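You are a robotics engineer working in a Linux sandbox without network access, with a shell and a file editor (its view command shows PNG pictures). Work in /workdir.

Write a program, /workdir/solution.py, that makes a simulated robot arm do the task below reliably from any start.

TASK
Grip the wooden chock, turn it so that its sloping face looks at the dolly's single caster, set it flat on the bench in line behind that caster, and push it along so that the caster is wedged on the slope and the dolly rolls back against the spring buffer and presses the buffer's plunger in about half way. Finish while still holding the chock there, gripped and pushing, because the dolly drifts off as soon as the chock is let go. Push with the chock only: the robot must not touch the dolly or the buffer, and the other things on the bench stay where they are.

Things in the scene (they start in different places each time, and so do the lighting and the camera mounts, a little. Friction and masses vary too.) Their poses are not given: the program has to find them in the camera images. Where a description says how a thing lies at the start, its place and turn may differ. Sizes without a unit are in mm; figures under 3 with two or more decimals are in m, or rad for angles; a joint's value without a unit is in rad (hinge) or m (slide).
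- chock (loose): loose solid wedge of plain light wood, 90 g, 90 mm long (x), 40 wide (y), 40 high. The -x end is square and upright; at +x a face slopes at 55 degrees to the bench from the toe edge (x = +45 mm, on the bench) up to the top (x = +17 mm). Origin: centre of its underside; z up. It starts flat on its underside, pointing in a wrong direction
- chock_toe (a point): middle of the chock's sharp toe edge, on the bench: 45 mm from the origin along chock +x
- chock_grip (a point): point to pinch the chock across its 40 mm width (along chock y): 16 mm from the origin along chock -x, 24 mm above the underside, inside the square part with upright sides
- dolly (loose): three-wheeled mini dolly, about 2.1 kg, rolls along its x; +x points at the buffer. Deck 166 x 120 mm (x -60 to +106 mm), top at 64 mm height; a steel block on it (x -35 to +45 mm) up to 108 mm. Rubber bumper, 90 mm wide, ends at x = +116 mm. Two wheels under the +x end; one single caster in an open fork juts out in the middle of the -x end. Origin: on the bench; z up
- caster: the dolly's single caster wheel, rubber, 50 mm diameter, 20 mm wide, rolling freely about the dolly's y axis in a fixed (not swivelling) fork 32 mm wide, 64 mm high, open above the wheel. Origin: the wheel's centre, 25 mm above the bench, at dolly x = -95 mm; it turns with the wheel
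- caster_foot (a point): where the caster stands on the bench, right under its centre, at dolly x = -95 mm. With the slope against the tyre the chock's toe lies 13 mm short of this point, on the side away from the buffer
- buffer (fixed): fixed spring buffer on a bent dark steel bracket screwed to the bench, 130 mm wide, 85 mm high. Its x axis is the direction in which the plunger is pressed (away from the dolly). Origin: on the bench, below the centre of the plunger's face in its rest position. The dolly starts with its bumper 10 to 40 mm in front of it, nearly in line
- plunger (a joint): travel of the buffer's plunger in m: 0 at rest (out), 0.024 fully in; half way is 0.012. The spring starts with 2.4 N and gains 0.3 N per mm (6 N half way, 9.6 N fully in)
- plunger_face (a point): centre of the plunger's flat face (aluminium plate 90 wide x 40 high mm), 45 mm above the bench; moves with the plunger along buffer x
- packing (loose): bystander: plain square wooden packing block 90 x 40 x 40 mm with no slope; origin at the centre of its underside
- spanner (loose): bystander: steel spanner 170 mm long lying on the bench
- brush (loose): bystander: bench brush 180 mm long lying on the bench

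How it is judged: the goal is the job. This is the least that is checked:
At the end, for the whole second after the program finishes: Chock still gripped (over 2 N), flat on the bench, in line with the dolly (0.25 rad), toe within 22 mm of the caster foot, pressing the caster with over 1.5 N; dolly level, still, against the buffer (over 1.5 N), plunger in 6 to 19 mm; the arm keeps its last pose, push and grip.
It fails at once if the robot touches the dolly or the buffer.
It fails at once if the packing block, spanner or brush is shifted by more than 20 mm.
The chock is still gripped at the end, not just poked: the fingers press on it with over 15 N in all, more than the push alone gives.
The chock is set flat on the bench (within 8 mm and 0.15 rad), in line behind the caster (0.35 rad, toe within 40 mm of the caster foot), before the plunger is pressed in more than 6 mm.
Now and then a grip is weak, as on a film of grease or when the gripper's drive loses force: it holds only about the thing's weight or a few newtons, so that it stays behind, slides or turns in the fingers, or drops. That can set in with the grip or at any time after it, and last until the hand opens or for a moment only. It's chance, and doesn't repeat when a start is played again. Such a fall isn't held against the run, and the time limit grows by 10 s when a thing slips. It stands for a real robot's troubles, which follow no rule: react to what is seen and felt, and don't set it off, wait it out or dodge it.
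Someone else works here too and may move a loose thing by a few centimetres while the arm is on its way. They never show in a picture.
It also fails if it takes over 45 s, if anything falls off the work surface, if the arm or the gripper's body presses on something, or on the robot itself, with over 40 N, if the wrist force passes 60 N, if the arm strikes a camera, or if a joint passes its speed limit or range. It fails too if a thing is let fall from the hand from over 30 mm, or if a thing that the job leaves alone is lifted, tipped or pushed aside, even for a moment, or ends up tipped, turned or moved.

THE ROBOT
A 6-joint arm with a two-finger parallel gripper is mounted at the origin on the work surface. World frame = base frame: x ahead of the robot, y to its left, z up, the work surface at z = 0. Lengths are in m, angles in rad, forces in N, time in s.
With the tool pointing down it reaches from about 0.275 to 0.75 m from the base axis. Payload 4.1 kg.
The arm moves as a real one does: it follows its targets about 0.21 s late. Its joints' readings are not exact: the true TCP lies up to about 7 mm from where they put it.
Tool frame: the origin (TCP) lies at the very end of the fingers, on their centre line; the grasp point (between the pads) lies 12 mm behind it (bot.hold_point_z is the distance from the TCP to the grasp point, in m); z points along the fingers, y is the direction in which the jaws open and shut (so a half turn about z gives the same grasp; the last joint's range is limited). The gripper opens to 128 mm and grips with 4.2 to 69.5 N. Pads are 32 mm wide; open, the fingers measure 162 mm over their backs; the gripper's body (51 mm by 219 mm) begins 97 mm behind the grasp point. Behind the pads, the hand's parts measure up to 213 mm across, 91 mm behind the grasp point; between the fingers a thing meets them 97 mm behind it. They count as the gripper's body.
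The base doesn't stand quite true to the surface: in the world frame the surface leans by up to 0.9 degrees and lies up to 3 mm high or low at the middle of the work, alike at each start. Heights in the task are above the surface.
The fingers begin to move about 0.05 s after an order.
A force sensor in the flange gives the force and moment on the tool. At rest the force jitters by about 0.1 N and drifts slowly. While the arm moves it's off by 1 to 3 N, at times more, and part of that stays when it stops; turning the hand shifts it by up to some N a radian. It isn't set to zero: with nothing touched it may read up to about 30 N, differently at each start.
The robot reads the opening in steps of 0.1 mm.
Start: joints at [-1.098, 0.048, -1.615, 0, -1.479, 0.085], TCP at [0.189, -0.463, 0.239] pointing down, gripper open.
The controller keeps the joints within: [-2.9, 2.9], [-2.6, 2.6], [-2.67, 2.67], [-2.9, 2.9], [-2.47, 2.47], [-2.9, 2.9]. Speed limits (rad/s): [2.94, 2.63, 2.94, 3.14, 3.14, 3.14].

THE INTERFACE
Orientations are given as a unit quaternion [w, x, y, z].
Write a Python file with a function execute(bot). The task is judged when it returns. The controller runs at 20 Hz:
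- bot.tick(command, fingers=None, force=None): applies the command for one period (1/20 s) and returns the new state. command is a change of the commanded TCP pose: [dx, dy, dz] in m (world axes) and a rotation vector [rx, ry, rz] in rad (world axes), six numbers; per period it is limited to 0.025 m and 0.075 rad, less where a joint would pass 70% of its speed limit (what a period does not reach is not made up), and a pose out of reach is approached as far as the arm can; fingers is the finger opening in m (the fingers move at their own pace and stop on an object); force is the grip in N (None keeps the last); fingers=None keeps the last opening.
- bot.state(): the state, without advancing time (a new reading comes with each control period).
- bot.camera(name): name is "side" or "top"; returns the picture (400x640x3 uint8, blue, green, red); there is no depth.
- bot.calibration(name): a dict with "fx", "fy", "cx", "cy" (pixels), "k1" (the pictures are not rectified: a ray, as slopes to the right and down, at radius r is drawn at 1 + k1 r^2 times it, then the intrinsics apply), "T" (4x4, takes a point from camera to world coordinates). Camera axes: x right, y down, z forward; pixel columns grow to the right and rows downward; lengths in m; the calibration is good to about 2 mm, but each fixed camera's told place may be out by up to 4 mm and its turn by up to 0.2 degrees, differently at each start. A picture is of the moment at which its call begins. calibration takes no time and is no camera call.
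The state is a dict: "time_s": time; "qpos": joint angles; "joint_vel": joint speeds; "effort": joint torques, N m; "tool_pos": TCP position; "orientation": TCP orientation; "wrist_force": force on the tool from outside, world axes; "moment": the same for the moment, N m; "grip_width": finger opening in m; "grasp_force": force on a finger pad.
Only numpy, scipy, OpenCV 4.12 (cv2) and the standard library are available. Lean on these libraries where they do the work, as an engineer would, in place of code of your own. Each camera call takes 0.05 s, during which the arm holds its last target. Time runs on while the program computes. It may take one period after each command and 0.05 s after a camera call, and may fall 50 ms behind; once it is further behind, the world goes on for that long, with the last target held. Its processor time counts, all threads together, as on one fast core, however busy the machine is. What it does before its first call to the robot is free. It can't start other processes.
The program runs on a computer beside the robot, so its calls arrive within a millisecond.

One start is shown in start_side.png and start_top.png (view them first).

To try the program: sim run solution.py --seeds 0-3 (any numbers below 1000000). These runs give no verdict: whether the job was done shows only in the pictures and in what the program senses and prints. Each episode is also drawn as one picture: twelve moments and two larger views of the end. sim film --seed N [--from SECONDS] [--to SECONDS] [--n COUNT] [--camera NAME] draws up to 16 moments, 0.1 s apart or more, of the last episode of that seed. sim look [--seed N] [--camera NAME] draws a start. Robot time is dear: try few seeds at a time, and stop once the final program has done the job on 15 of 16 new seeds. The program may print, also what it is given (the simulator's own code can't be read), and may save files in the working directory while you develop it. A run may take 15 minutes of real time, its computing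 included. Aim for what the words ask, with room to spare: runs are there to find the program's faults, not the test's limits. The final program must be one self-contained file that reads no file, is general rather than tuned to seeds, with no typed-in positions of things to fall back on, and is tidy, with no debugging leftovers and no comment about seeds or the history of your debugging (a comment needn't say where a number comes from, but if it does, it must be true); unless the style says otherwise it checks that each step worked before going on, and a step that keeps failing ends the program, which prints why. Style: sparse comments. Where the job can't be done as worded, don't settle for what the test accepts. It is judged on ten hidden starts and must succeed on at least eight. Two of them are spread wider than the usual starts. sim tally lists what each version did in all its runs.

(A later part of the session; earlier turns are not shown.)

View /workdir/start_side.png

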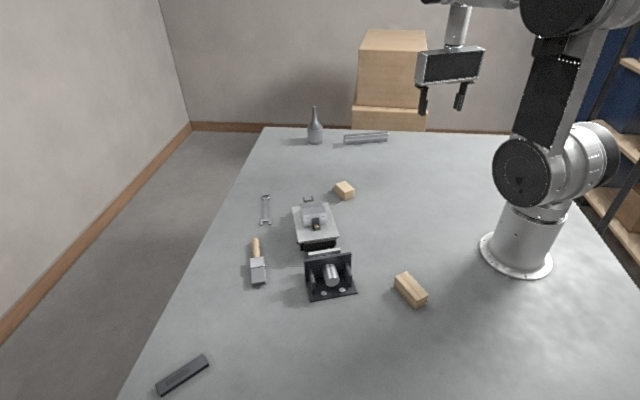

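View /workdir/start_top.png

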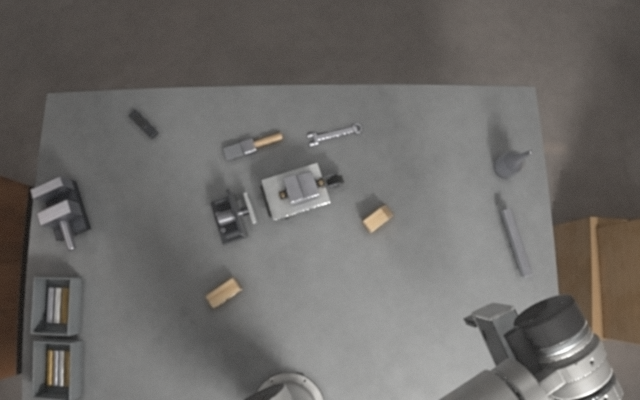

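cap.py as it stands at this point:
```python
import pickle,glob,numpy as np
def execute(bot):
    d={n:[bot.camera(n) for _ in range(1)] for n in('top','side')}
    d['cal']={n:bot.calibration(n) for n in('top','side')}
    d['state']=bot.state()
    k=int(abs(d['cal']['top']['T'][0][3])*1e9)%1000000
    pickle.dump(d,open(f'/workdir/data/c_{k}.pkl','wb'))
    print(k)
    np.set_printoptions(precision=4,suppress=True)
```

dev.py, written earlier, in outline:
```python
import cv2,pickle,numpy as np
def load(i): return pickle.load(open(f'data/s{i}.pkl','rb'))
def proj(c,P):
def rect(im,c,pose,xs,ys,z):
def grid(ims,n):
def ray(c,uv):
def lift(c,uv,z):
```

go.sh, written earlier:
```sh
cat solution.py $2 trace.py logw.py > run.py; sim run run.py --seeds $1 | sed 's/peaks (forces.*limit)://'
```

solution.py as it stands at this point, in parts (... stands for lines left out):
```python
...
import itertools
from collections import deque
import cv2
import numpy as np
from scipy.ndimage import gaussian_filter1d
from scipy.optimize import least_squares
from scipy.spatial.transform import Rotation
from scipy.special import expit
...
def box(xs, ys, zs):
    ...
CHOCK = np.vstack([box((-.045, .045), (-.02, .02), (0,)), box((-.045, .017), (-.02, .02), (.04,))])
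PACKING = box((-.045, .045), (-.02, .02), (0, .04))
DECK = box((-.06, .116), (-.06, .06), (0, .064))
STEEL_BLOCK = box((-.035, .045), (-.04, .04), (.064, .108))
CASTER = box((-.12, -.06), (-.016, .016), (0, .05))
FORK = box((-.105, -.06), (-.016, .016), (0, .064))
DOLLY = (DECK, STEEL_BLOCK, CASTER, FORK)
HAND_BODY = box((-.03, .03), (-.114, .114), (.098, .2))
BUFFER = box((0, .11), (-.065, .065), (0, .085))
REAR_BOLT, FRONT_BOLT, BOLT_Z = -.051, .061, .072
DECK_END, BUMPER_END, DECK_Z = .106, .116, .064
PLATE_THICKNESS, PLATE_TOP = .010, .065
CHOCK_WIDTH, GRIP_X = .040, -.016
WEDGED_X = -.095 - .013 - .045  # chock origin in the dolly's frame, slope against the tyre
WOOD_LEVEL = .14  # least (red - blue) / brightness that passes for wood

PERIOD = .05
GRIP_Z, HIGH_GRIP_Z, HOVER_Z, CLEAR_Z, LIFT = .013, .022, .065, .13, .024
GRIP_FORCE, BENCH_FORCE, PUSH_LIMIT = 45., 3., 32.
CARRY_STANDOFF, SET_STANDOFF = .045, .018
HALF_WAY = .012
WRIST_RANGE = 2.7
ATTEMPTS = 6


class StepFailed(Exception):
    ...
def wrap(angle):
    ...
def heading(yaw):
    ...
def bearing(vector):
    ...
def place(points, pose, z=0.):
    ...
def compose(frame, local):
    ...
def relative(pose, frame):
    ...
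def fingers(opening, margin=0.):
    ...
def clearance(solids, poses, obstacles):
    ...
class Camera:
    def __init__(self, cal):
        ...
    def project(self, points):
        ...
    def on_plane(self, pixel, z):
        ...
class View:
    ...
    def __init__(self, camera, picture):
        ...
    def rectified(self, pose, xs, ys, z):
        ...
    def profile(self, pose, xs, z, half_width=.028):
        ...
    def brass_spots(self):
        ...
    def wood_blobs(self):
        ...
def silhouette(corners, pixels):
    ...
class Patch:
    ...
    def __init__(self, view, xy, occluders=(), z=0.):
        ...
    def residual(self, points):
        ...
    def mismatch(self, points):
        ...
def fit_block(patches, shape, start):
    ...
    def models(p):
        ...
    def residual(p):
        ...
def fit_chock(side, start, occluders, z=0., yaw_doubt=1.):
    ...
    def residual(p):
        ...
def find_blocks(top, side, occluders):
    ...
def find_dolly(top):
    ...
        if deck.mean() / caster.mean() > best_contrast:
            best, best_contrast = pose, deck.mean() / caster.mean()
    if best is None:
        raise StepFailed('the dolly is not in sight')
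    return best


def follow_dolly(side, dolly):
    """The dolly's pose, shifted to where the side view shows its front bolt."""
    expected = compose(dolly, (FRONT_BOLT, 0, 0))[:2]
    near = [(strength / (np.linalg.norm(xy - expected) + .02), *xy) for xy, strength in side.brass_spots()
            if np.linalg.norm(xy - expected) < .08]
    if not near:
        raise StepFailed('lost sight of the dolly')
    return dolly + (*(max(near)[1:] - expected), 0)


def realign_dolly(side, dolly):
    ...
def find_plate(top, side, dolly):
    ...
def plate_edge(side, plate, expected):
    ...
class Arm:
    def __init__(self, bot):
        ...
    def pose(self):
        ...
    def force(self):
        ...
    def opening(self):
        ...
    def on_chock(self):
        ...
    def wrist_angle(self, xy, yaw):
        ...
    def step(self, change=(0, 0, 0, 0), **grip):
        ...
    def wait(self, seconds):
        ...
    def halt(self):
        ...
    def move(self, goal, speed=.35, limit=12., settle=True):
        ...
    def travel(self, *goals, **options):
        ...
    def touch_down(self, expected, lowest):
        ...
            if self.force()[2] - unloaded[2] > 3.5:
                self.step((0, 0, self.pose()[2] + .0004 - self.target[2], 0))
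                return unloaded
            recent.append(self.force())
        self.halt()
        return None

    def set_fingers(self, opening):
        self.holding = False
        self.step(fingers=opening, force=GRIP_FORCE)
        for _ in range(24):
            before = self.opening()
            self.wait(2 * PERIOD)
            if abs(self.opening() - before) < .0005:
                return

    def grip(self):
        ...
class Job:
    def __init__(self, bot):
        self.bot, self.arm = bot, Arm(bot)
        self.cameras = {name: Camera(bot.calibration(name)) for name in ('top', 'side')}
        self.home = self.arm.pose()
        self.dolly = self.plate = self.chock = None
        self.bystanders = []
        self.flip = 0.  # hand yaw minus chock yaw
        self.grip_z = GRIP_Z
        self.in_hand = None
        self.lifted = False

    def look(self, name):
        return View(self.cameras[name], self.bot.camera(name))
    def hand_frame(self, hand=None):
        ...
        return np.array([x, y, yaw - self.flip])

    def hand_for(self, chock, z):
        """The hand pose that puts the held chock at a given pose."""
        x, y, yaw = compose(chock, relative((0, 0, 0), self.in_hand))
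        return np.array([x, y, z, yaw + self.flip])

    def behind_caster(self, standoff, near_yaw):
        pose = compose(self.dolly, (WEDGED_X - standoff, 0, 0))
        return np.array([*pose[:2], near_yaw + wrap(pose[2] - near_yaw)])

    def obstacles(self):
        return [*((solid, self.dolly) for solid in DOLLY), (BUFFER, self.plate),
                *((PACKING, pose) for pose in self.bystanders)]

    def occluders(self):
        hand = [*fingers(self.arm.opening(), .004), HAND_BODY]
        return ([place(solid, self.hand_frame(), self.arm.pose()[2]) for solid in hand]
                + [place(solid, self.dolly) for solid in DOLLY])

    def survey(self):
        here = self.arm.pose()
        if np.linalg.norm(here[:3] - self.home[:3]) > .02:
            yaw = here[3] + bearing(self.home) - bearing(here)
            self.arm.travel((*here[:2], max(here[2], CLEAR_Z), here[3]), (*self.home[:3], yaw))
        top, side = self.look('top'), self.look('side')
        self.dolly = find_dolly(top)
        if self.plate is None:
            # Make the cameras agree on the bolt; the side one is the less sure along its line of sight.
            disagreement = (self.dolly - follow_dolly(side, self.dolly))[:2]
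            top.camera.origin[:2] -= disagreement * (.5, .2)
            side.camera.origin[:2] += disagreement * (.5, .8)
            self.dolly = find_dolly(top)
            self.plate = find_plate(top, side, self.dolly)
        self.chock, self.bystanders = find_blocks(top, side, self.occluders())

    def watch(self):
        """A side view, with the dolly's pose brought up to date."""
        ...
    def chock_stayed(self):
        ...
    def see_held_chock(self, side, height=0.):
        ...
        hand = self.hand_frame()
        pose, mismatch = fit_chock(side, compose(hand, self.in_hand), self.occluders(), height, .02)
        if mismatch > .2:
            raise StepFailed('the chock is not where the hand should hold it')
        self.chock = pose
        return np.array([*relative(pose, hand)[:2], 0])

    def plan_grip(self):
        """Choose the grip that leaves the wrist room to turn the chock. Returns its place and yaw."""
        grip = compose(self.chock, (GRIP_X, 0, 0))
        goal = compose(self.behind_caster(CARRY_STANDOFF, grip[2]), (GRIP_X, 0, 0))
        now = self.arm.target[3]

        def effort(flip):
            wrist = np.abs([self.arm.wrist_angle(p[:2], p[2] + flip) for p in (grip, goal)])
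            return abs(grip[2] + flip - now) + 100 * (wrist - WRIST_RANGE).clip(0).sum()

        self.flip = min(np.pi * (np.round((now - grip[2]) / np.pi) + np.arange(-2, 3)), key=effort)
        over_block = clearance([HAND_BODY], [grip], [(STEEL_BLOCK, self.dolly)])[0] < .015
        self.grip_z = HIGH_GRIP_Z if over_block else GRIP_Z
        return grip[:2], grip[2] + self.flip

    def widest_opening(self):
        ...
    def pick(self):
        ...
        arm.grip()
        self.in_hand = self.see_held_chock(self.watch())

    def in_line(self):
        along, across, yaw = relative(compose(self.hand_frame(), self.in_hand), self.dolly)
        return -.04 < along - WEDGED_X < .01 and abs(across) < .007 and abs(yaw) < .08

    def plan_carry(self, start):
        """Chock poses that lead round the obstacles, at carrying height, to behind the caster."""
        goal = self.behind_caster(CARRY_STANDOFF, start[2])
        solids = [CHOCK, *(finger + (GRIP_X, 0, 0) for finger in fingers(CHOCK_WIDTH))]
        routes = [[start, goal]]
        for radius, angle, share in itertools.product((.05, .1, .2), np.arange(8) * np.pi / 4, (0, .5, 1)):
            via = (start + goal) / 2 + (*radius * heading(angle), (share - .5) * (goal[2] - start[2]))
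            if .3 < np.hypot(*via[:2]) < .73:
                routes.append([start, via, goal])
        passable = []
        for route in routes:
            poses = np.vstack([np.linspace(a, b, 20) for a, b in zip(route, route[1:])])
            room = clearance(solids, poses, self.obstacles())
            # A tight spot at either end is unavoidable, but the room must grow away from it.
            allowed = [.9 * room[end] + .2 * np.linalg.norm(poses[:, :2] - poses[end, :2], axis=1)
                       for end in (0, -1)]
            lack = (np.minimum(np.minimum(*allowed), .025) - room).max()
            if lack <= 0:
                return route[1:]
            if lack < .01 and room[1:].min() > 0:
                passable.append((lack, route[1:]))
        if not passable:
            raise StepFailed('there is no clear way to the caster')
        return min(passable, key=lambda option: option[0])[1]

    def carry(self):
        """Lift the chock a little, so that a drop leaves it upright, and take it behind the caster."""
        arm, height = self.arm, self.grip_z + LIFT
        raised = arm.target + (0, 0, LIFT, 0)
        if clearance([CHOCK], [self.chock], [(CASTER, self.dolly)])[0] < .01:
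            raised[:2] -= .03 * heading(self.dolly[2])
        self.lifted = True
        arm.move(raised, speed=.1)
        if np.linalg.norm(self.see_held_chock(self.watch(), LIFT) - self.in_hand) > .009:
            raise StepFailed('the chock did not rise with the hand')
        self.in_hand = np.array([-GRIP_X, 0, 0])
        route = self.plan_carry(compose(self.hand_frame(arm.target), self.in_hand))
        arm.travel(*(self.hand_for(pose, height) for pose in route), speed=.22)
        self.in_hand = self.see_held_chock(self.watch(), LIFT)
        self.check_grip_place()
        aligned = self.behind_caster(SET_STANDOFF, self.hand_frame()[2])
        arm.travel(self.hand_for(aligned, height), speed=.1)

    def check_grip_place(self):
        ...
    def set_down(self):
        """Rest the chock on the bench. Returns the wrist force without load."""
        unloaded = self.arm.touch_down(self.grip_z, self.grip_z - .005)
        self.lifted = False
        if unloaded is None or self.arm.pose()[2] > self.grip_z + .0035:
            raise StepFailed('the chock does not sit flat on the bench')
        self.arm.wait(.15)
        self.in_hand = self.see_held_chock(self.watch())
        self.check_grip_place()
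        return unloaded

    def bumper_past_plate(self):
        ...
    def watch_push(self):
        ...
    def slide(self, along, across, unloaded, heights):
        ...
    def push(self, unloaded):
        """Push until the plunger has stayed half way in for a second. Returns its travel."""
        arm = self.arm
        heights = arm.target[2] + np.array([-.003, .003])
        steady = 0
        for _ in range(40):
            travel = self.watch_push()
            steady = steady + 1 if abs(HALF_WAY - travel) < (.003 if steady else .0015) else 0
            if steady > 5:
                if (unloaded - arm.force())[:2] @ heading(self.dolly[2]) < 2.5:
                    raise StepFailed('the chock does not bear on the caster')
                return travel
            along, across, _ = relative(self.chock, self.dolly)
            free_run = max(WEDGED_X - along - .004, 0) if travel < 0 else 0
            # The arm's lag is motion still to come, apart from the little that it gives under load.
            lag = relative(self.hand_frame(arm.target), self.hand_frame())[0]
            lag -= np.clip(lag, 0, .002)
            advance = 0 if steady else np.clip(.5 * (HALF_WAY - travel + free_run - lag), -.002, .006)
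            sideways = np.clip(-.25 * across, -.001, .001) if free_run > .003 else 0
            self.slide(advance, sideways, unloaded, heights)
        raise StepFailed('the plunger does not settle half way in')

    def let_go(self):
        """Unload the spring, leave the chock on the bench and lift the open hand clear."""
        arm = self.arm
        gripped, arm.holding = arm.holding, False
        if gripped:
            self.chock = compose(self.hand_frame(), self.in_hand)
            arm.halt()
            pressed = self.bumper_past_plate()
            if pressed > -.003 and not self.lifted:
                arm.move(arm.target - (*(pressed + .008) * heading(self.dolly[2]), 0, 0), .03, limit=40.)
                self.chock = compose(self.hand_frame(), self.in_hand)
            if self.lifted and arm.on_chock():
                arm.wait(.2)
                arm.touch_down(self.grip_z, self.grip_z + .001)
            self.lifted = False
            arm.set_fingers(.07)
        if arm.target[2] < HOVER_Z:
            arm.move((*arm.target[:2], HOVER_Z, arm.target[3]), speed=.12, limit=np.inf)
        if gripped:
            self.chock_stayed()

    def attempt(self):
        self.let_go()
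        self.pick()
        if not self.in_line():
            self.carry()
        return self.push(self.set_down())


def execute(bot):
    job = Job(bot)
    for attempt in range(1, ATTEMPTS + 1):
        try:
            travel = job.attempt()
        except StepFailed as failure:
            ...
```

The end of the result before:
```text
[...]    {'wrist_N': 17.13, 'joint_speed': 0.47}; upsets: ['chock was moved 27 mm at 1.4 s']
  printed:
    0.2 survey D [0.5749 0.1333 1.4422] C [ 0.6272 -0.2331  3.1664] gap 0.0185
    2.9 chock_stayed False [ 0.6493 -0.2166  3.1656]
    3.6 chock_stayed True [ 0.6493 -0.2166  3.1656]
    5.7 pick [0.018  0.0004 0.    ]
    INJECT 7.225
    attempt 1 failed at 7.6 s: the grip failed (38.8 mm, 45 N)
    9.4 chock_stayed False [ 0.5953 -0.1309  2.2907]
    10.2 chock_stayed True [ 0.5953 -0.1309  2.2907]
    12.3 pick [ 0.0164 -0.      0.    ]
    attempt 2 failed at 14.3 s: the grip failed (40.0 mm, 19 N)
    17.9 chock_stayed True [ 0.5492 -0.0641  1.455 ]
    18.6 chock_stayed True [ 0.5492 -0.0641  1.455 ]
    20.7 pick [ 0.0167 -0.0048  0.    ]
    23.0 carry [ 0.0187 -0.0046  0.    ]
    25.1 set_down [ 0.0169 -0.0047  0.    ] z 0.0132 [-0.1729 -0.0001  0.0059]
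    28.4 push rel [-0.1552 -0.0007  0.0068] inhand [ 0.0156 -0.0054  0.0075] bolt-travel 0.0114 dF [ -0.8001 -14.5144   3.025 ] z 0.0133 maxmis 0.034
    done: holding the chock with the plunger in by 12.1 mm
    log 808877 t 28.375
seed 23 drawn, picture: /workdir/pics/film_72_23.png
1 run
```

```bash
cd /workdir; sim run solution.py --seeds 2000-2007 | sed 's/peaks (forces.*limit)://' | grep -v printed:
```

```text
seed 2000: ran (20.57 s, 0.17 s of it while the program computed)
   {'wrist_N': 11.84, 'joint_speed': 0.4}; upsets: ['chock was moved 18 mm at 1.2 s']
    attempt 1 failed at 5.3 s: the grip failed (40.0 mm, 8 N)
    done: holding the chock with the plunger in by 12.3 mm
seed 2001: ran (15.76 s, 0.11 s of it while the program computed)
   {'wrist_N': 10.41, 'joint_speed': 0.46}
    done: holding the chock with the plunger in by 11.6 mm
seed 2002: ran (15.0 s, 0.15 s of it while the program computed)
   {'wrist_N': 15.69, 'joint_speed': 0.41}
    done: holding the chock with the plunger in by 12.6 mm
seed 2003: ran (21.87 s, 0.12 s of it while the program computed)
   {'wrist_N': 10.57, 'joint_speed': 0.52}
    attempt 1 failed at 5.4 s: the chock did not rise with the hand
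    done: holding the chock with the plunger in by 12.2 mm
seed 2004: ran (4.04 s, 0.19 s of it while the program computed)
   {'wrist_N': 1.75, 'joint_speed': 0.24}; upsets: ['chock was moved 35 mm at 1.2 s']
    attempt 1 failed at 2.6 s: there is no room for the fingers round the chock
    attempt 2 failed at 2.6 s: there is no room for the fingers round the chock
    attempt 3 failed at 2.6 s: there is no room for the fingers round the chock
    attempt 4 failed at 2.7 s: there is no room for the fingers round the chock
    attempt 5 failed at 2.7 s: there is no room for the fingers round the chock
    attempt 6 failed at 2.7 s: there is no room for the fingers round the chock
    giving up: too many failed attempts
seed 2005: ran (32.47 s, 0.12 s of it while the program computed)
   {'wrist_N': 16.28, 'joint_speed': 0.33}; upsets: ['chock was moved 27 mm at 1.3 s']
    attempt 1 failed at 10.0 s: the chock does not sit flat on the bench
    attempt 2 failed at 14.1 s: the grip failed (43.1 mm, 41 N)
    attempt 3 failed at 18.6 s: the grip failed (43.0 mm, 41 N)
    done: holding the chock with the plunger in by 10.8 mm
seed 2006: ran (19.8 s, 0.15 s of it while the program computed)
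   {'wrist_N': 13.09, 'joint_speed': 0.45}; upsets: ['chock was moved 24 mm at 1.5 s']
    done: holding the chock with the plunger in by 11.5 mm
seed 2007: ran (17.81 s, 0.16 s of it while the program computed)
   {'wrist_N': 15.12, 'joint_speed': 0.45}; upsets: ['chock was moved 34 mm at 1.7 s']
    done: holding the chock with the plunger in by 12.7 mm
seed 2000 drawn, picture: /workdir/pics/film_80_2000.png
seed 2001 drawn, picture: /workdir/pics/film_80_2001.png
seed 2002 drawn, picture: /workdir/pics/film_80_2002.png
seed 2003 drawn, picture: /workdir/pics/film_80_2003.png
seed 2004 drawn, picture: /workdir/pics/film_80_2004.png
seed 2005 drawn, picture: /workdir/pics/film_80_2005.png
seed 2006 drawn, picture: /workdir/pics/film_80_2006.png
seed 2007 drawn, picture: /workdir/pics/film_80_2007.png
8 run
```

View /workdir/pics/film_80_2004.png

View /workdir/pics/film_80_2005.png

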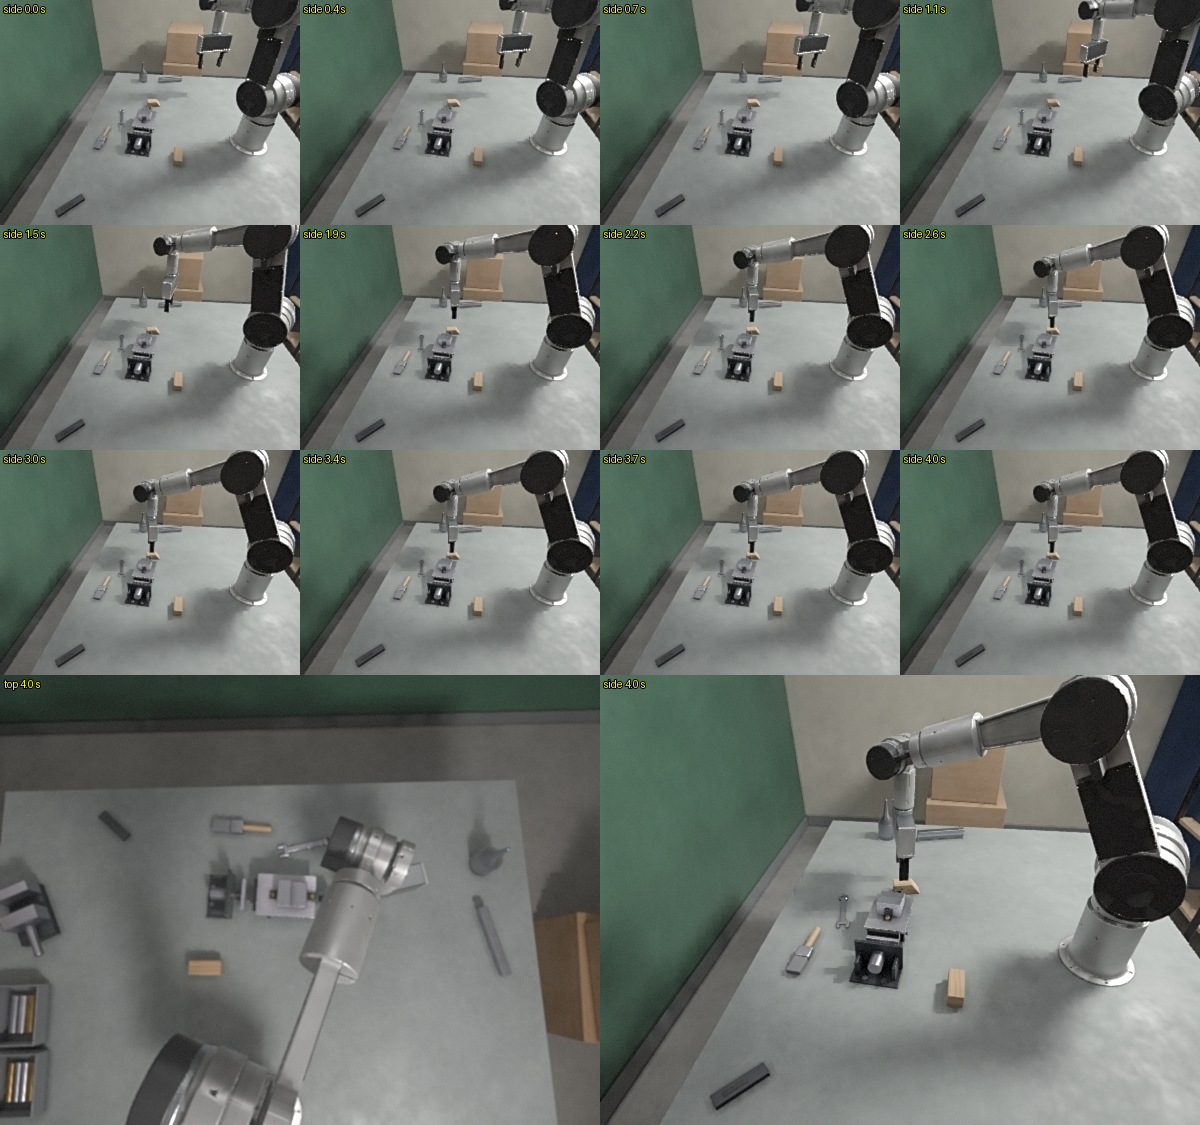

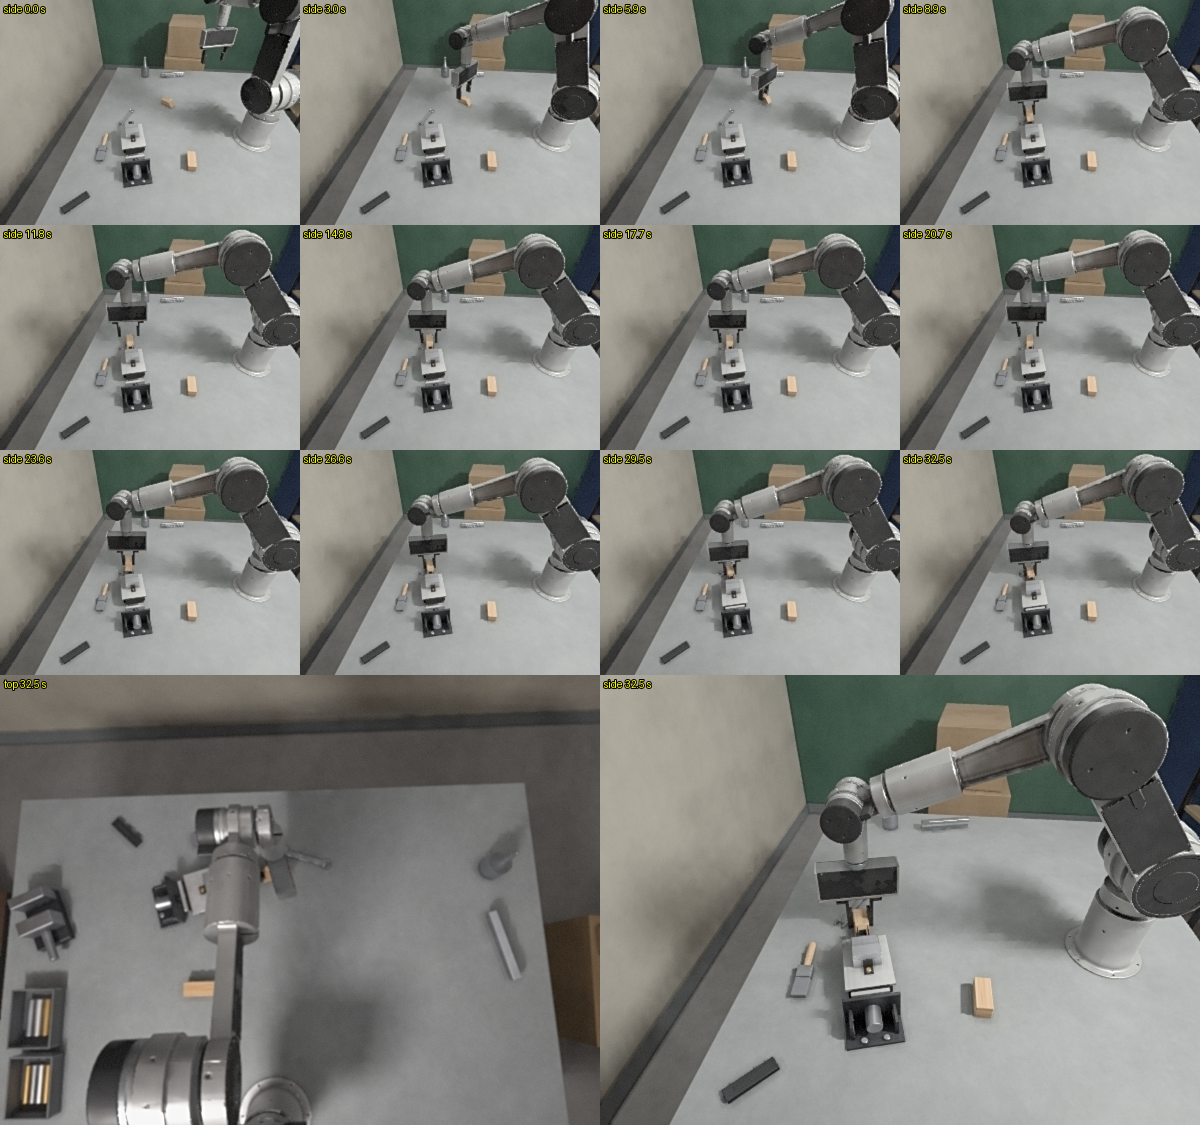

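```bash
cd /workdir; sim run cap.py --seeds 2004,2005 | grep -A1 printed | grep '  [0-9]' > keys; set -- $(cat keys); mv data/c_$1.pkl data/s2004.pkl; mv data/c_$2.pkl data/s2005.pkl
cat > t15.py <<'E'
from dev import *
from solution import *
import glob
o=[]
for f in sorted(glob.glob('data/s*.pkl'),key=lambda f:int(f[6:-4])):
    d=pickle.load(open(f,'rb'));top=View(Camera(d['cal']['top']),d['top'][0]);D=find_dolly(top)
    if '200' in f:
        im=rect(d['top'][0],d['cal']['top'],D,np.arange(-.34,.06,.0005),np.arange(.12,-.12,-.0005),.005)
        for s in(.018,0):cv2.rectangle(im,(int((.34+WEDGED_X-s-.045)*2000),200),(int((.34+WEDGED_X-s+.045)*2000),280),(0,0,255))
        o.append(im)
cv2.imwrite('z_top.png',grid(o,2))
E
python3 t15.py; sim film --seed 2005 --from 9 --to 32 --n 2 | tail -1
```

View /workdir/z_top.png

```text
picture: /workdir/pics/part_0_2005.png
```

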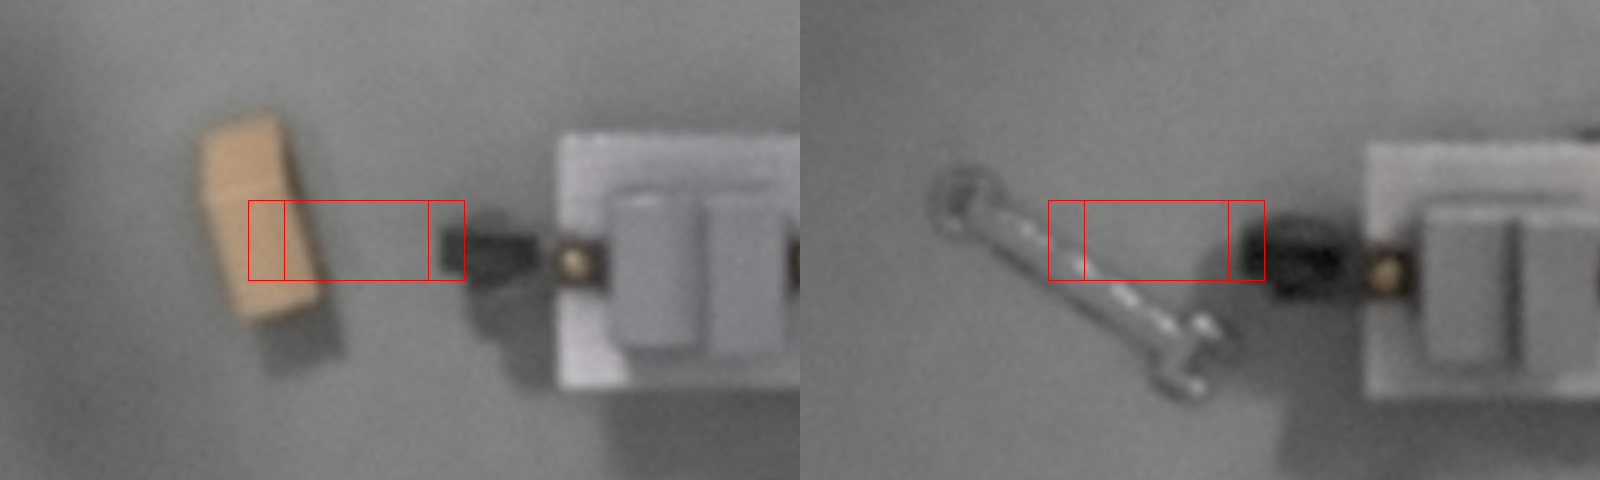

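```bash
cd /workdir; python3 - <<'E'
s=open('solution.py').read()
def rep(a,b):
    global s
    assert s.count(a)==1,a
    s=s.replace(a,b)
rep("HAND_BODY =","""SPANNER = (box((-.085, .085), (-.008, .008), (0,)),
           *(box((s * .05, s * .085), (-.02, .02), (0,)) for s in (-1, 1)))
HAND_BODY =""")
rep("def follow_dolly",'''def find_spanner(top, dolly, solids):
    """Pose of a long streak of fine detail round the dolly's rear, outside the given solids, or None."""
    cell = .002
    xs, ys = np.arange(-.42, .14, cell), np.arange(-.26, .26, cell)
    shade = np.log(top.rectified(dolly, xs, ys, .003).clip(1))
    # Unlike a gradient, this ignores the edges of shadows.
    disc = cv2.getStructuringElement(cv2.MORPH_ELLIPSE, (11, 11))
    detail = cv2.morphologyEx(shade, cv2.MORPH_CLOSE, disc) - cv2.morphologyEx(shade, cv2.MORPH_OPEN, disc)
    detail = (detail - np.median(detail)).clip(0, .2)
    for solid in solids:
        outline = [relative((*top.camera.on_plane(p, .003), 0), dolly)[:2] for p in top.camera.project(solid)]
        hull = cv2.convexHull(np.int32((np.array(outline) - (xs[0], ys[0])) / cell))
        cv2.polylines(cv2.fillConvexPoly(detail, hull, 0), [hull], True, 0, 7)
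    best, best_score = None, SPL
    for turn in np.arange(0, np.pi, .04):
        c, s = heading(turn)
        size = int(np.hypot(*detail.shape))
        to_map = np.array([[c, -s, 0], [s, c, 0]])
        to_map[:, 2] = np.array(detail.shape[::-1]) / 2 - to_map[:, :2] @ (size / 2, size / 2)
        turned = cv2.warpAffine(detail, to_map, (size, size), flags=cv2.INTER_LINEAR | cv2.WARP_INVERSE_MAP)
        bar = cv2.blur(turned, (85, 9))
        score = bar - .5 * (np.roll(bar, 14, 0) + np.roll(bar, -14, 0))
        _, peak, _, at = cv2.minMaxLoc(score)
        if peak > best_score:
            best, best_score = compose(dolly, (*(to_map @ (*at, 1) * cell + (xs[0], ys[0])), turn)), peak
    global DBG;DBG=best_score,detail
    return best


def follow_dolly''')
rep("PERIOD = .05","SPL=0.\nPERIOD = .05")
open('sol2.py','w').write(s)
E
cat > t15.py <<'E'
from dev import *
from sol2 import *
import glob,sol2,time
o=[]
for f in sorted(glob.glob('data/s*.pkl'),key=lambda f:int(f[6:-4])):
    d=pickle.load(open(f,'rb'));top,side=[View(Camera(d['cal'][n]),d[n][0]) for n in('top','side')];D=find_dolly(top)
    side.camera.origin[:2]+=(D-follow_dolly(side,D))[:2];occ=[place(s,D) for s in DOLLY];C,oth=find_blocks(top,side,occ)
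    t=time.process_time();S=find_spanner(top,D,occ+[place(CHOCK,C)]+[place(PACKING,p) for p in oth]);t=time.process_time()-t
    im=rect(d['top'][0],d['cal']['top'],D,np.arange(-.42,.14,.002),np.arange(-.26,.26,.002),.003)
    if S is not None:
      for b in SPANNER:cv2.polylines(im,[cv2.convexHull(np.int32((place(b,relative(S,D))[:,:2]+(.42,.26))/.002+.5))],True,(0,0,255))
    cv2.putText(im,f'{f[5:-4]} {sol2.DBG[0]:.3f}',(5,250),0,.6,(0,255,255),2);o.append(im)
print(t);cv2.imwrite('z_top.png',grid(o,8))
E
python3 t15.py
```

View /workdir/z_top.png

```text
0.0845566919999996
```

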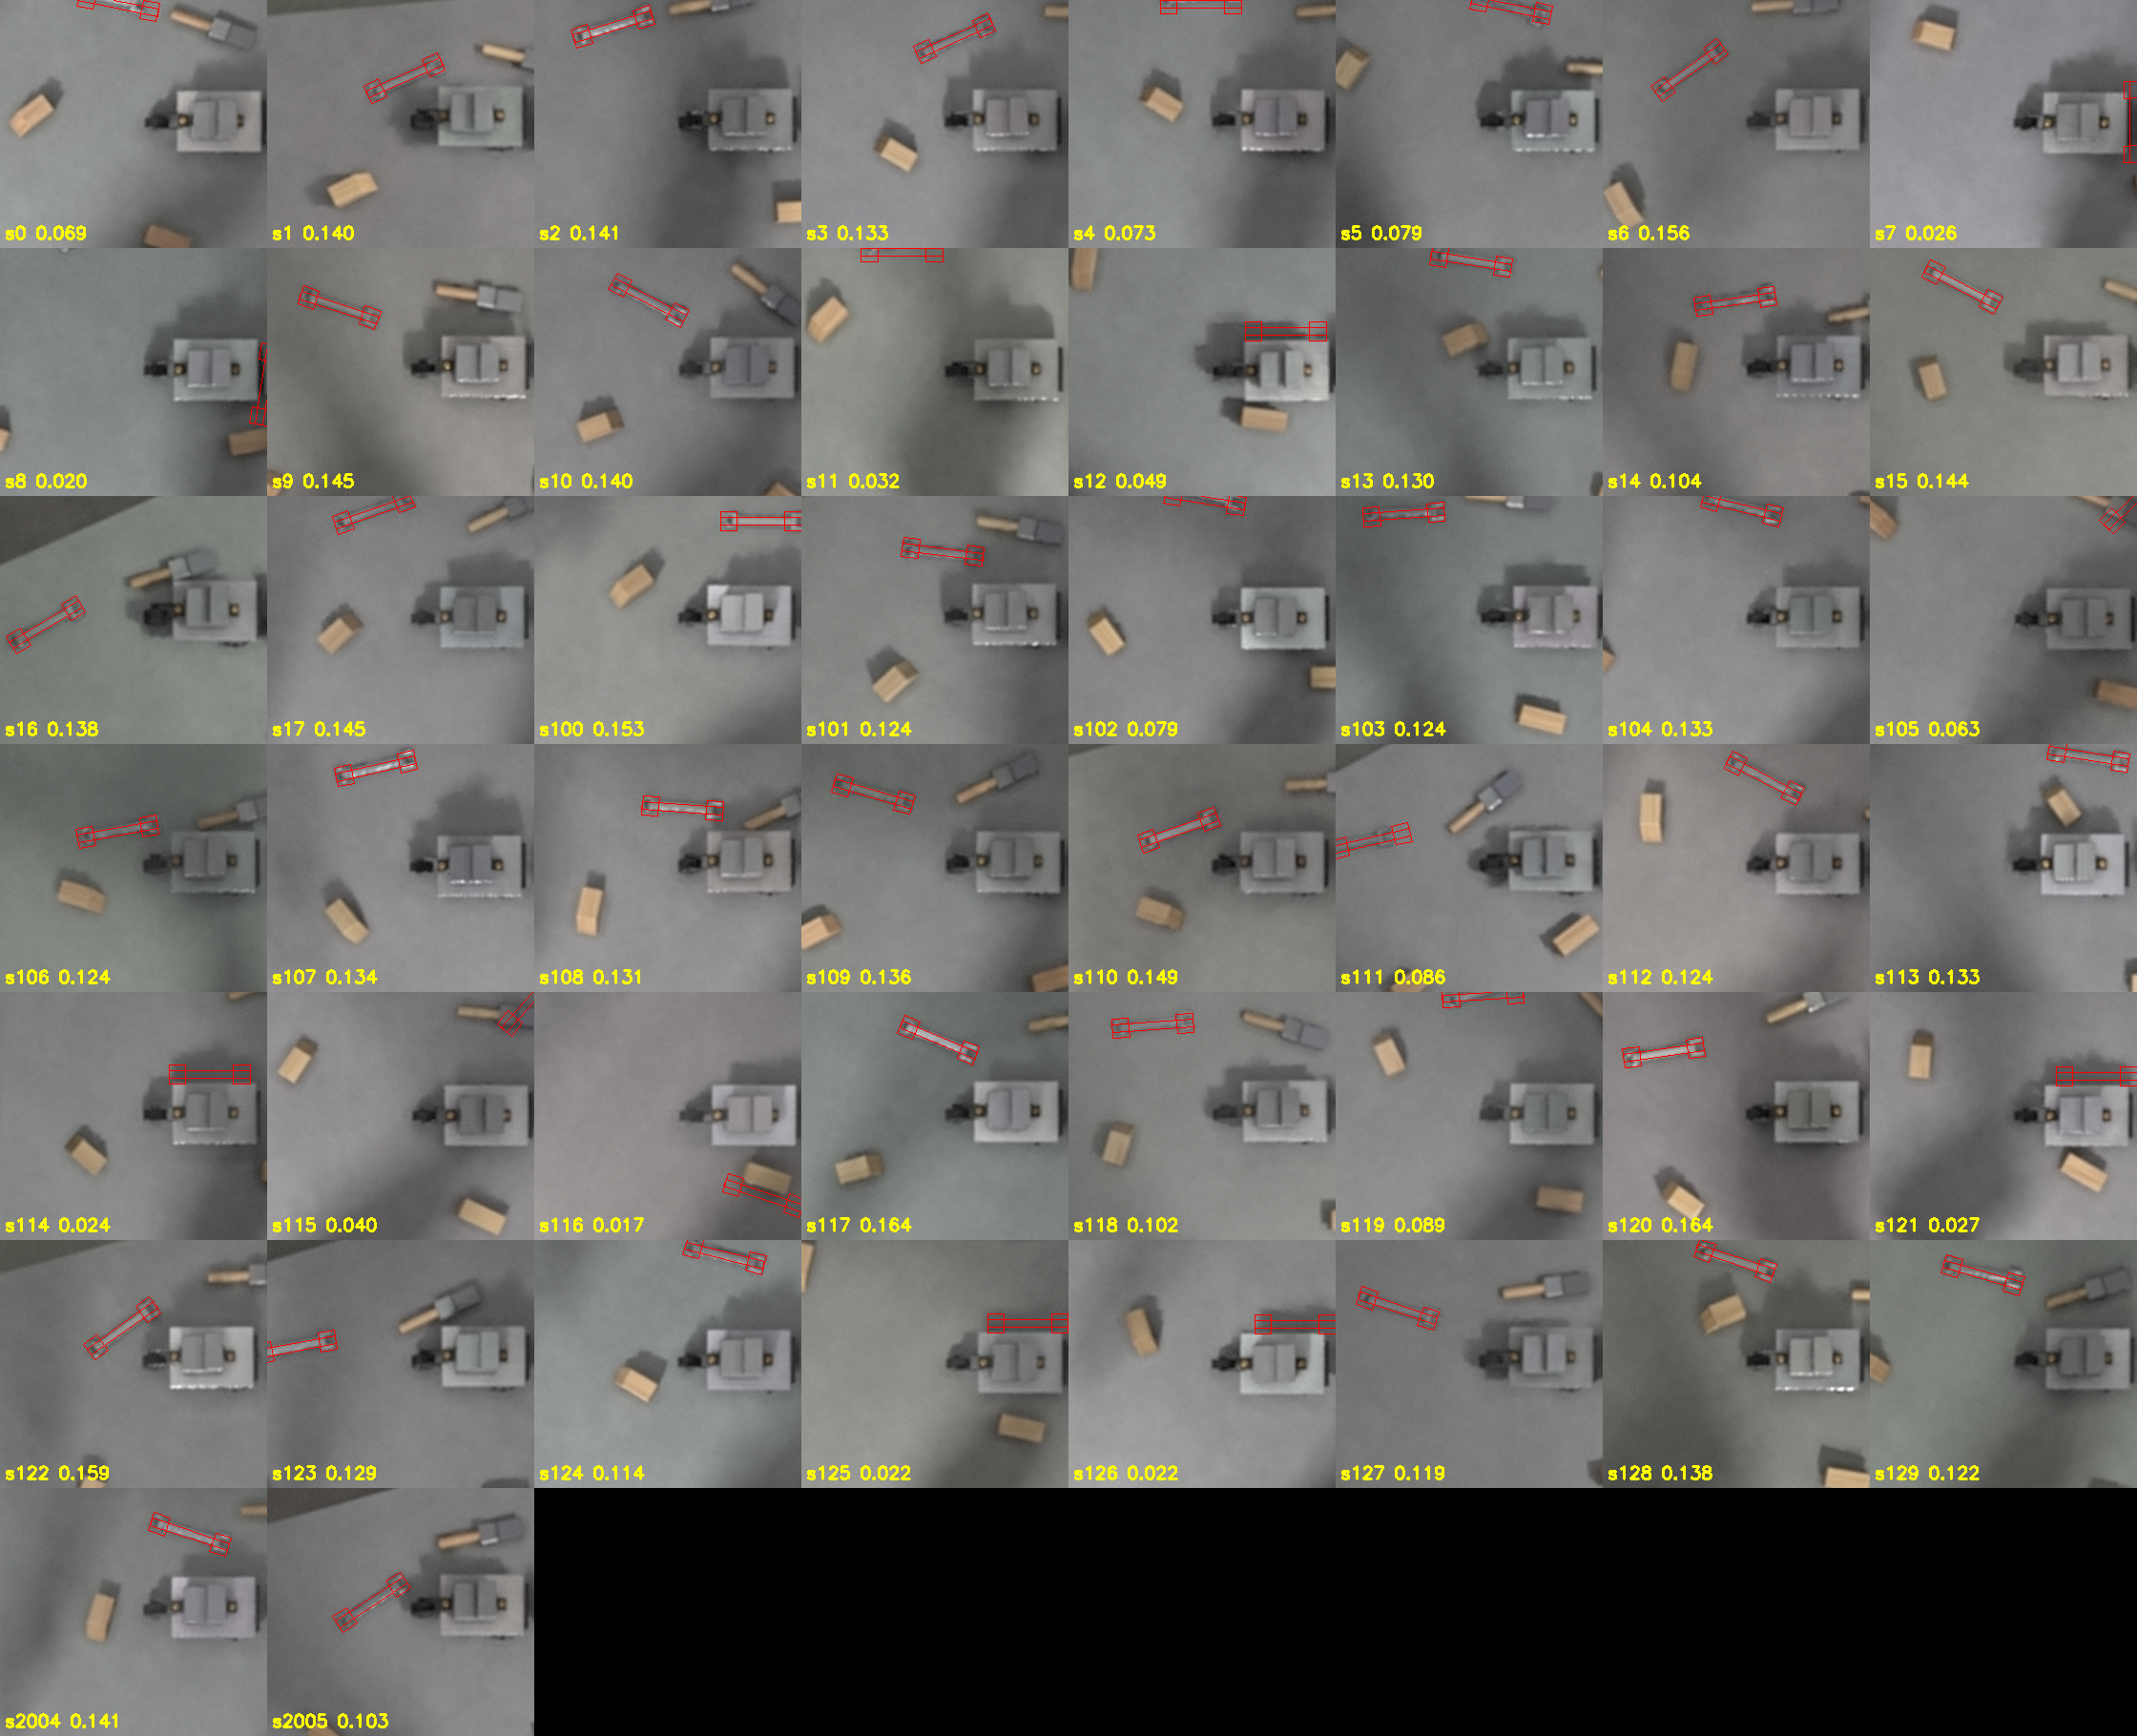

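```bash
cd /workdir; python3 - <<'E'
s=open('sol2.py').read()
def rep(a,b):
    global s
    assert s.count(a)==1,a
    s=s.replace(a,b)
def between(a,b,t):
    global s
    s=s[:s.index(a)]+t+s[s.index(b):]
rep("SPL=0.\n","");rep("None, SPL","None, .07");rep("    global DBG;DBG=best_score,detail\n","")
rep("        size = int(np.hypot(*detail.shape))\n","");rep("    best, best_score = None, .07\n","    size = int(np.hypot(*detail.shape))\n    best, best_score = None, .07\n")
rep("GRIP_Z, HIGH_GRIP_Z, HOVER_Z, CLEAR_Z, LIFT = .013, .022, .065, .13, .024","GRIP_Z, HIGH_GRIP_Z, HOVER_Z, CLEAR_Z = .014, .021, .072, .13\nLIFT, SKIM = .024, .010  # the chock's height when carried, and when passing over the spanner")
rep("GRIP_FORCE, BENCH_FORCE, PUSH_LIMIT = 45., 3., 32.","GRIP_FORCE, DRAG_FORCE, BENCH_FORCE, PUSH_LIMIT = 45., 8., 3., 32.")
rep("def set_fingers(self, opening):","def set_fingers(self, opening, force=GRIP_FORCE):");rep("fingers=opening, force=GRIP_FORCE)","fingers=opening, force=force)")
rep("self.dolly = self.plate = self.chock = None","self.dolly = self.plate = self.chock = self.spanner = None")
rep("        self.lifted = False\n\n    def look","        self.lifted = False\n        self.lane = 0.  # the chock's intended offset from the dolly's centre line\n\n    def look")
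rep('''    def behind_caster(self, standoff, near_yaw):
        pose = compose(self.dolly, (WEDGED_X - standoff, 0, 0))
''','''    def behind_caster(self, standoff, near_yaw, across=0., skew=0.):
        toe = compose(self.dolly, (WEDGED_X + TOE_X - standoff, across, skew))
        pose = compose(toe, (-TOE_X, 0, 0))
''')
rep("CHOCK_WIDTH, GRIP_X = .040, -.016","CHOCK_WIDTH, GRIP_X, TOE_X = .040, -.016, .045")
rep("-.095 - .013 - .045","-.095 - .013 - TOE_X")
rep("    def occluders(self):",'''    def spanner_room(self, solids, poses):
        if self.spanner is None:
            return np.inf
        return clearance(solids, poses, [(part, self.spanner) for part in SPANNER]).min()

    def lane_room(self, chock):
        """How close the chock comes to the spanner when pushed home from a pose."""
        run = WEDGED_X - relative(chock, self.dolly)[0] - self.bumper_past_plate() + HALF_WAY
        return self.spanner_room([CHOCK], np.linspace(chock, chock + (*run * heading(self.dolly[2]), 0), 8))

    def occluders(self):''')
rep("find_blocks(top, side, self.occluders())\n","""find_blocks(top, side, self.occluders())
        known = [place(solid, pose) for solid, pose in (*self.obstacles(), (CHOCK, self.chock))]
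        self.spanner = find_spanner(top, self.dolly, known)
""")
between("    def plan_grip","    def plan_carry",'''    def hand_yaw(self, *poses):
        """The nearest hand yaw for the first pose that leaves the wrist room to reach them all."""
        now, yaw = self.arm.target[3], poses[0][2]

        def effort(flip):
            wrist = np.abs([self.arm.wrist_angle(p[:2], p[2] + flip) for p in poses])
            return abs(yaw + flip - now) + 100 * (wrist - WRIST_RANGE).clip(0).sum()

        return yaw + min(np.pi * (np.round((now - yaw) / np.pi) + np.arange(-2, 3)), key=effort)

    def grip_height(self, grip, opening):
        tight = min(clearance([HAND_BODY], [grip], [(STEEL_BLOCK, self.dolly)])[0],
                    self.spanner_room(fingers(opening), [grip])) < .012
        return HIGH_GRIP_Z if tight else GRIP_Z

    def widest_opening(self, chock):
        """An opening with which the fingers clear everything round the chock, or 0."""
        grip = compose(chock, (GRIP_X, 0, 0))
        for opening, margin in ((.095, .018), (.085, .018), (.075, .016), (.066, .012)):
            if clearance(fingers(opening), [grip], self.obstacles())[0] > margin:
                return opening
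        return 0.

    def hover(self, xy, yaw, opening):
        arm = self.arm
        arm.step(fingers=min(opening, arm.opening()))
        here, way = arm.target, []
        if np.linalg.norm(xy - here[:2]) > .06 or abs(yaw - here[3]) > .6:
            way = [(*xy, CLEAR_Z, yaw)]
            if here[2] < CLEAR_Z:
                way.insert(0, (*here[:2], CLEAR_Z, here[3]))
        arm.travel(*way, (*xy, HOVER_Z, yaw))
        if opening > arm.opening() + .002:
            arm.set_fingers(opening)

    def drag_clear(self):
        """Pinch a hemmed-in chock lightly by its ends and slide it to where it can be gripped."""
        arm, opening = self.arm, .114
        pinch = compose(self.chock, (-.004, 0, np.pi / 2))
        shifts = [np.array([*length * heading(angle), 0])
                  for length in (.04, .06, .09) for angle in np.arange(12) * np.pi / 6]

        def merit(shift):
            path = np.linspace(0, 1, 6)[:, None] * shift
            room = clearance([CHOCK], self.chock + path, self.obstacles())
            free = (self.widest_opening(self.chock + shift) > .08 and room[1:].min() > room[0]
                    and clearance(fingers(opening), pinch + path, self.obstacles()).min() > .008
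                    and self.spanner_room([CHOCK], self.chock + path) > .005)
            return room[-1] - np.linalg.norm(shift) if free else -np.inf

        shift = max(shifts, key=merit)
        if merit(shift) == -np.inf:
            raise StepFailed('there is no room for the fingers round the chock')
        yaw = self.hand_yaw(pinch)
        self.hover(pinch[:2], yaw, opening)
        if not self.chock_stayed():
            return
        arm.move((*pinch[:2], self.grip_height(pinch, opening), yaw), speed=.04, limit=7.)
        try:
            arm.set_fingers(0., DRAG_FORCE)
            if not .06 < arm.opening() < .095:
                raise StepFailed('the fingers missed the ends of the chock')
            arm.move(arm.target + (*shift, 0), speed=.06)
        finally:
            arm.set_fingers(min(arm.opening() + .02, opening))
        self.chock = self.chock + shift
        arm.move((*arm.target[:2], HOVER_Z, yaw), speed=.12)

    def pick(self):
        for _ in range(7):
            opening = self.widest_opening(self.chock)
            if not opening:
                self.drag_clear()
                continue
            grip = compose(self.chock, (GRIP_X, 0, 0))
            yaw = self.hand_yaw(grip, compose(self.behind_caster(CARRY_STANDOFF, grip[2]), (GRIP_X, 0, 0)))
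            self.hover(grip[:2], yaw, opening)
            if self.chock_stayed() and self.widest_opening(self.chock) >= opening:
                break
        else:
            raise StepFailed('the chock keeps turning up elsewhere')
        self.flip, self.grip_z = yaw - grip[2], self.grip_height(grip, opening)
        self.arm.move((*grip[:2], self.grip_z, yaw), speed=.06 if opening > .07 else .025, limit=7.)
        self.in_hand = np.array([-GRIP_X, 0, 0])
        self.arm.grip()
        self.in_hand = self.see_held_chock(self.watch())

    def in_line(self):
        chock = compose(self.hand_frame(), self.in_hand)
        along, across, yaw = relative(chock, self.dolly)
        return (-.04 < along - WEDGED_X < .01 and abs(across) < .007 and abs(yaw) < .08
                and self.lane_room(chock) > .003)

    def plan_landing(self):
        """Standoff, offset and skew for setting down; they depart from the usual only for the spanner."""
        def room(option):
            return min(self.lane_room(self.behind_caster(option[0], 0, *option[1:])), .008)

        def merit(option):
            standoff, across, skew = option
            return room(option) + .05 * standoff - .2 * abs(across) - .02 * abs(skew)

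        best = (SET_STANDOFF, 0., 0.)
        if room(best) < .008:
            standoffs = np.linspace(SET_STANDOFF, self.bumper_past_plate() - .004, 9)
            best = max(itertools.product(standoffs, (0, -.006, .006), (0, -.08, .08)), key=merit)
        if room(best) <= 0:
            raise StepFailed('the spanner lies where the chock has to go')
        return best

''')
rep('''        aligned = self.behind_caster(SET_STANDOFF, self.hand_frame()[2])
        arm.travel(self.hand_for(aligned, height), speed=.1)
''','''
    def line_up(self):
        """Bring the carried chock over the spot where it is to be set down."""
        standoff, across, skew = self.plan_landing()
        near, spot = (self.behind_caster(distance, self.hand_frame()[2], across, skew)
                      for distance in (SET_STANDOFF, standoff))
        self.lane = relative(spot, self.dolly)[1]
        self.arm.travel(self.hand_for(near, self.grip_z + LIFT), speed=.1)
        if standoff < SET_STANDOFF:
            # Skim over the spanner, rolling the dolly ahead if need be, but not onto the plunger.
            self.arm.move(self.hand_for(near, self.grip_z + SKIM), speed=.015, limit=5.)
            self.arm.move(self.hand_for(spot, self.grip_z + SKIM), speed=.02)
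''')
rep("            self.carry()\n","            self.carry()\n            self.line_up()\n")
rep("np.clip(-.25 * across,","np.clip(.25 * (self.lane - across),")
rep('''        if gripped:
            self.chock_stayed()

    def attempt(self):
        self.let_go()
''','''
    def attempt(self):
        was_holding = self.arm.holding
        self.let_go()
        if was_holding:
            self.chock_stayed()
        else:
            self.survey()
''')
rep("        gripped, arm.holding = arm.holding, False\n        if gripped:\n","        if arm.holding:\n            arm.holding = False\n")
rep("        self.flip = 0.  # hand yaw minus chock yaw","        self.flip = 0.  # hand yaw minus the held chock's yaw")
open('solution.py','w').write(s)
E
cat >> trace.py <<'E'
_tr(Job,'plan_landing',lambda s,r:f"{np.array(r)} room {s.lane_room(s.behind_caster(r[0],0,*r[1:])):.4f}")
_tr(Job,'drag_clear',lambda s,r:f"{s.chock}")
E
sh go.sh 2004,2005
```

```text
seed 2004: ran (27.37 s, 0.32 s of it while the program computed)
   {'wrist_N': 11.87, 'joint_speed': 0.43}; upsets: ['chock was moved 35 mm at 1.3 s']
  printed:
    0.3 survey D [ 0.5862 -0.093   1.4902] C [ 0.5558 -0.3003 -2.9458] gap 0.0204
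    2.7 chock_stayed False [ 0.557  -0.2687 -2.93  ]
    6.2 chock_stayed True [ 0.557  -0.2687 -2.93  ]
    11.5 drag_clear [ 0.557  -0.3087 -2.93  ]
    14.4 chock_stayed True [ 0.557  -0.3087 -2.93  ]
    16.6 pick [0.0138 0.0004 0.    ]
    20.0 carry [ 0.0245 -0.0038  0.    ]
    20.0 plan_landing [0.018 0.    0.   ] room 0.1402
    22.7 set_down [ 0.0213 -0.0046  0.    ] z 0.0147 [-0.1741 -0.0008 -0.0003]
    26.0 push rel [-0.1581 -0.0002 -0.0006] inhand [ 0.019  -0.0049  0.    ] bolt-travel 0.0134 dF [ -1.2907 -10.2656   1.1489] z 0.0147 maxmis 0.035
    done: holding the chock with the plunger in by 11.4 mm
    log 708256 t 25.9667
seed 2005: ran (19.0 s, 0.2 s of it while the program computed)
   {'wrist_N': 12.62, 'joint_speed': 0.34}; upsets: ['chock was moved 27 mm at 1.4 s']
  printed:
    0.3 survey D [0.6559 0.0884 1.8444] C [ 0.4734 -0.2613  2.5968] gap 0.0387
    2.5 chock_stayed False [ 0.49   -0.2805  2.5937]
    3.2 chock_stayed True [ 0.49   -0.2805  2.5937]
    5.4 pick [ 0.0154 -0.0011  0.    ]
    8.2 carry [ 0.0256 -0.0033  0.    ]
    8.2 plan_landing [-0.0275  0.      0.    ] room 0.0105
    15.2 set_down [ 0.0225 -0.0025  0.    ] z 0.0127 [-0.1605  0.0005  0.0147]
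    17.6 push rel [-0.1523  0.001   0.014 ] inhand [ 0.0225 -0.0024  0.0145] bolt-travel 0.0114 dF [ 1.8318 -9.244  -1.0439] z 0.0128 maxmis 0.046
    done: holding the chock with the plunger in by 11.0 mm
    log 271504 t 17.6
seed 2004 drawn, picture: /workdir/pics/film_84_2004.png
seed 2005 drawn, picture: /workdir/pics/film_84_2005.png
2 run
```

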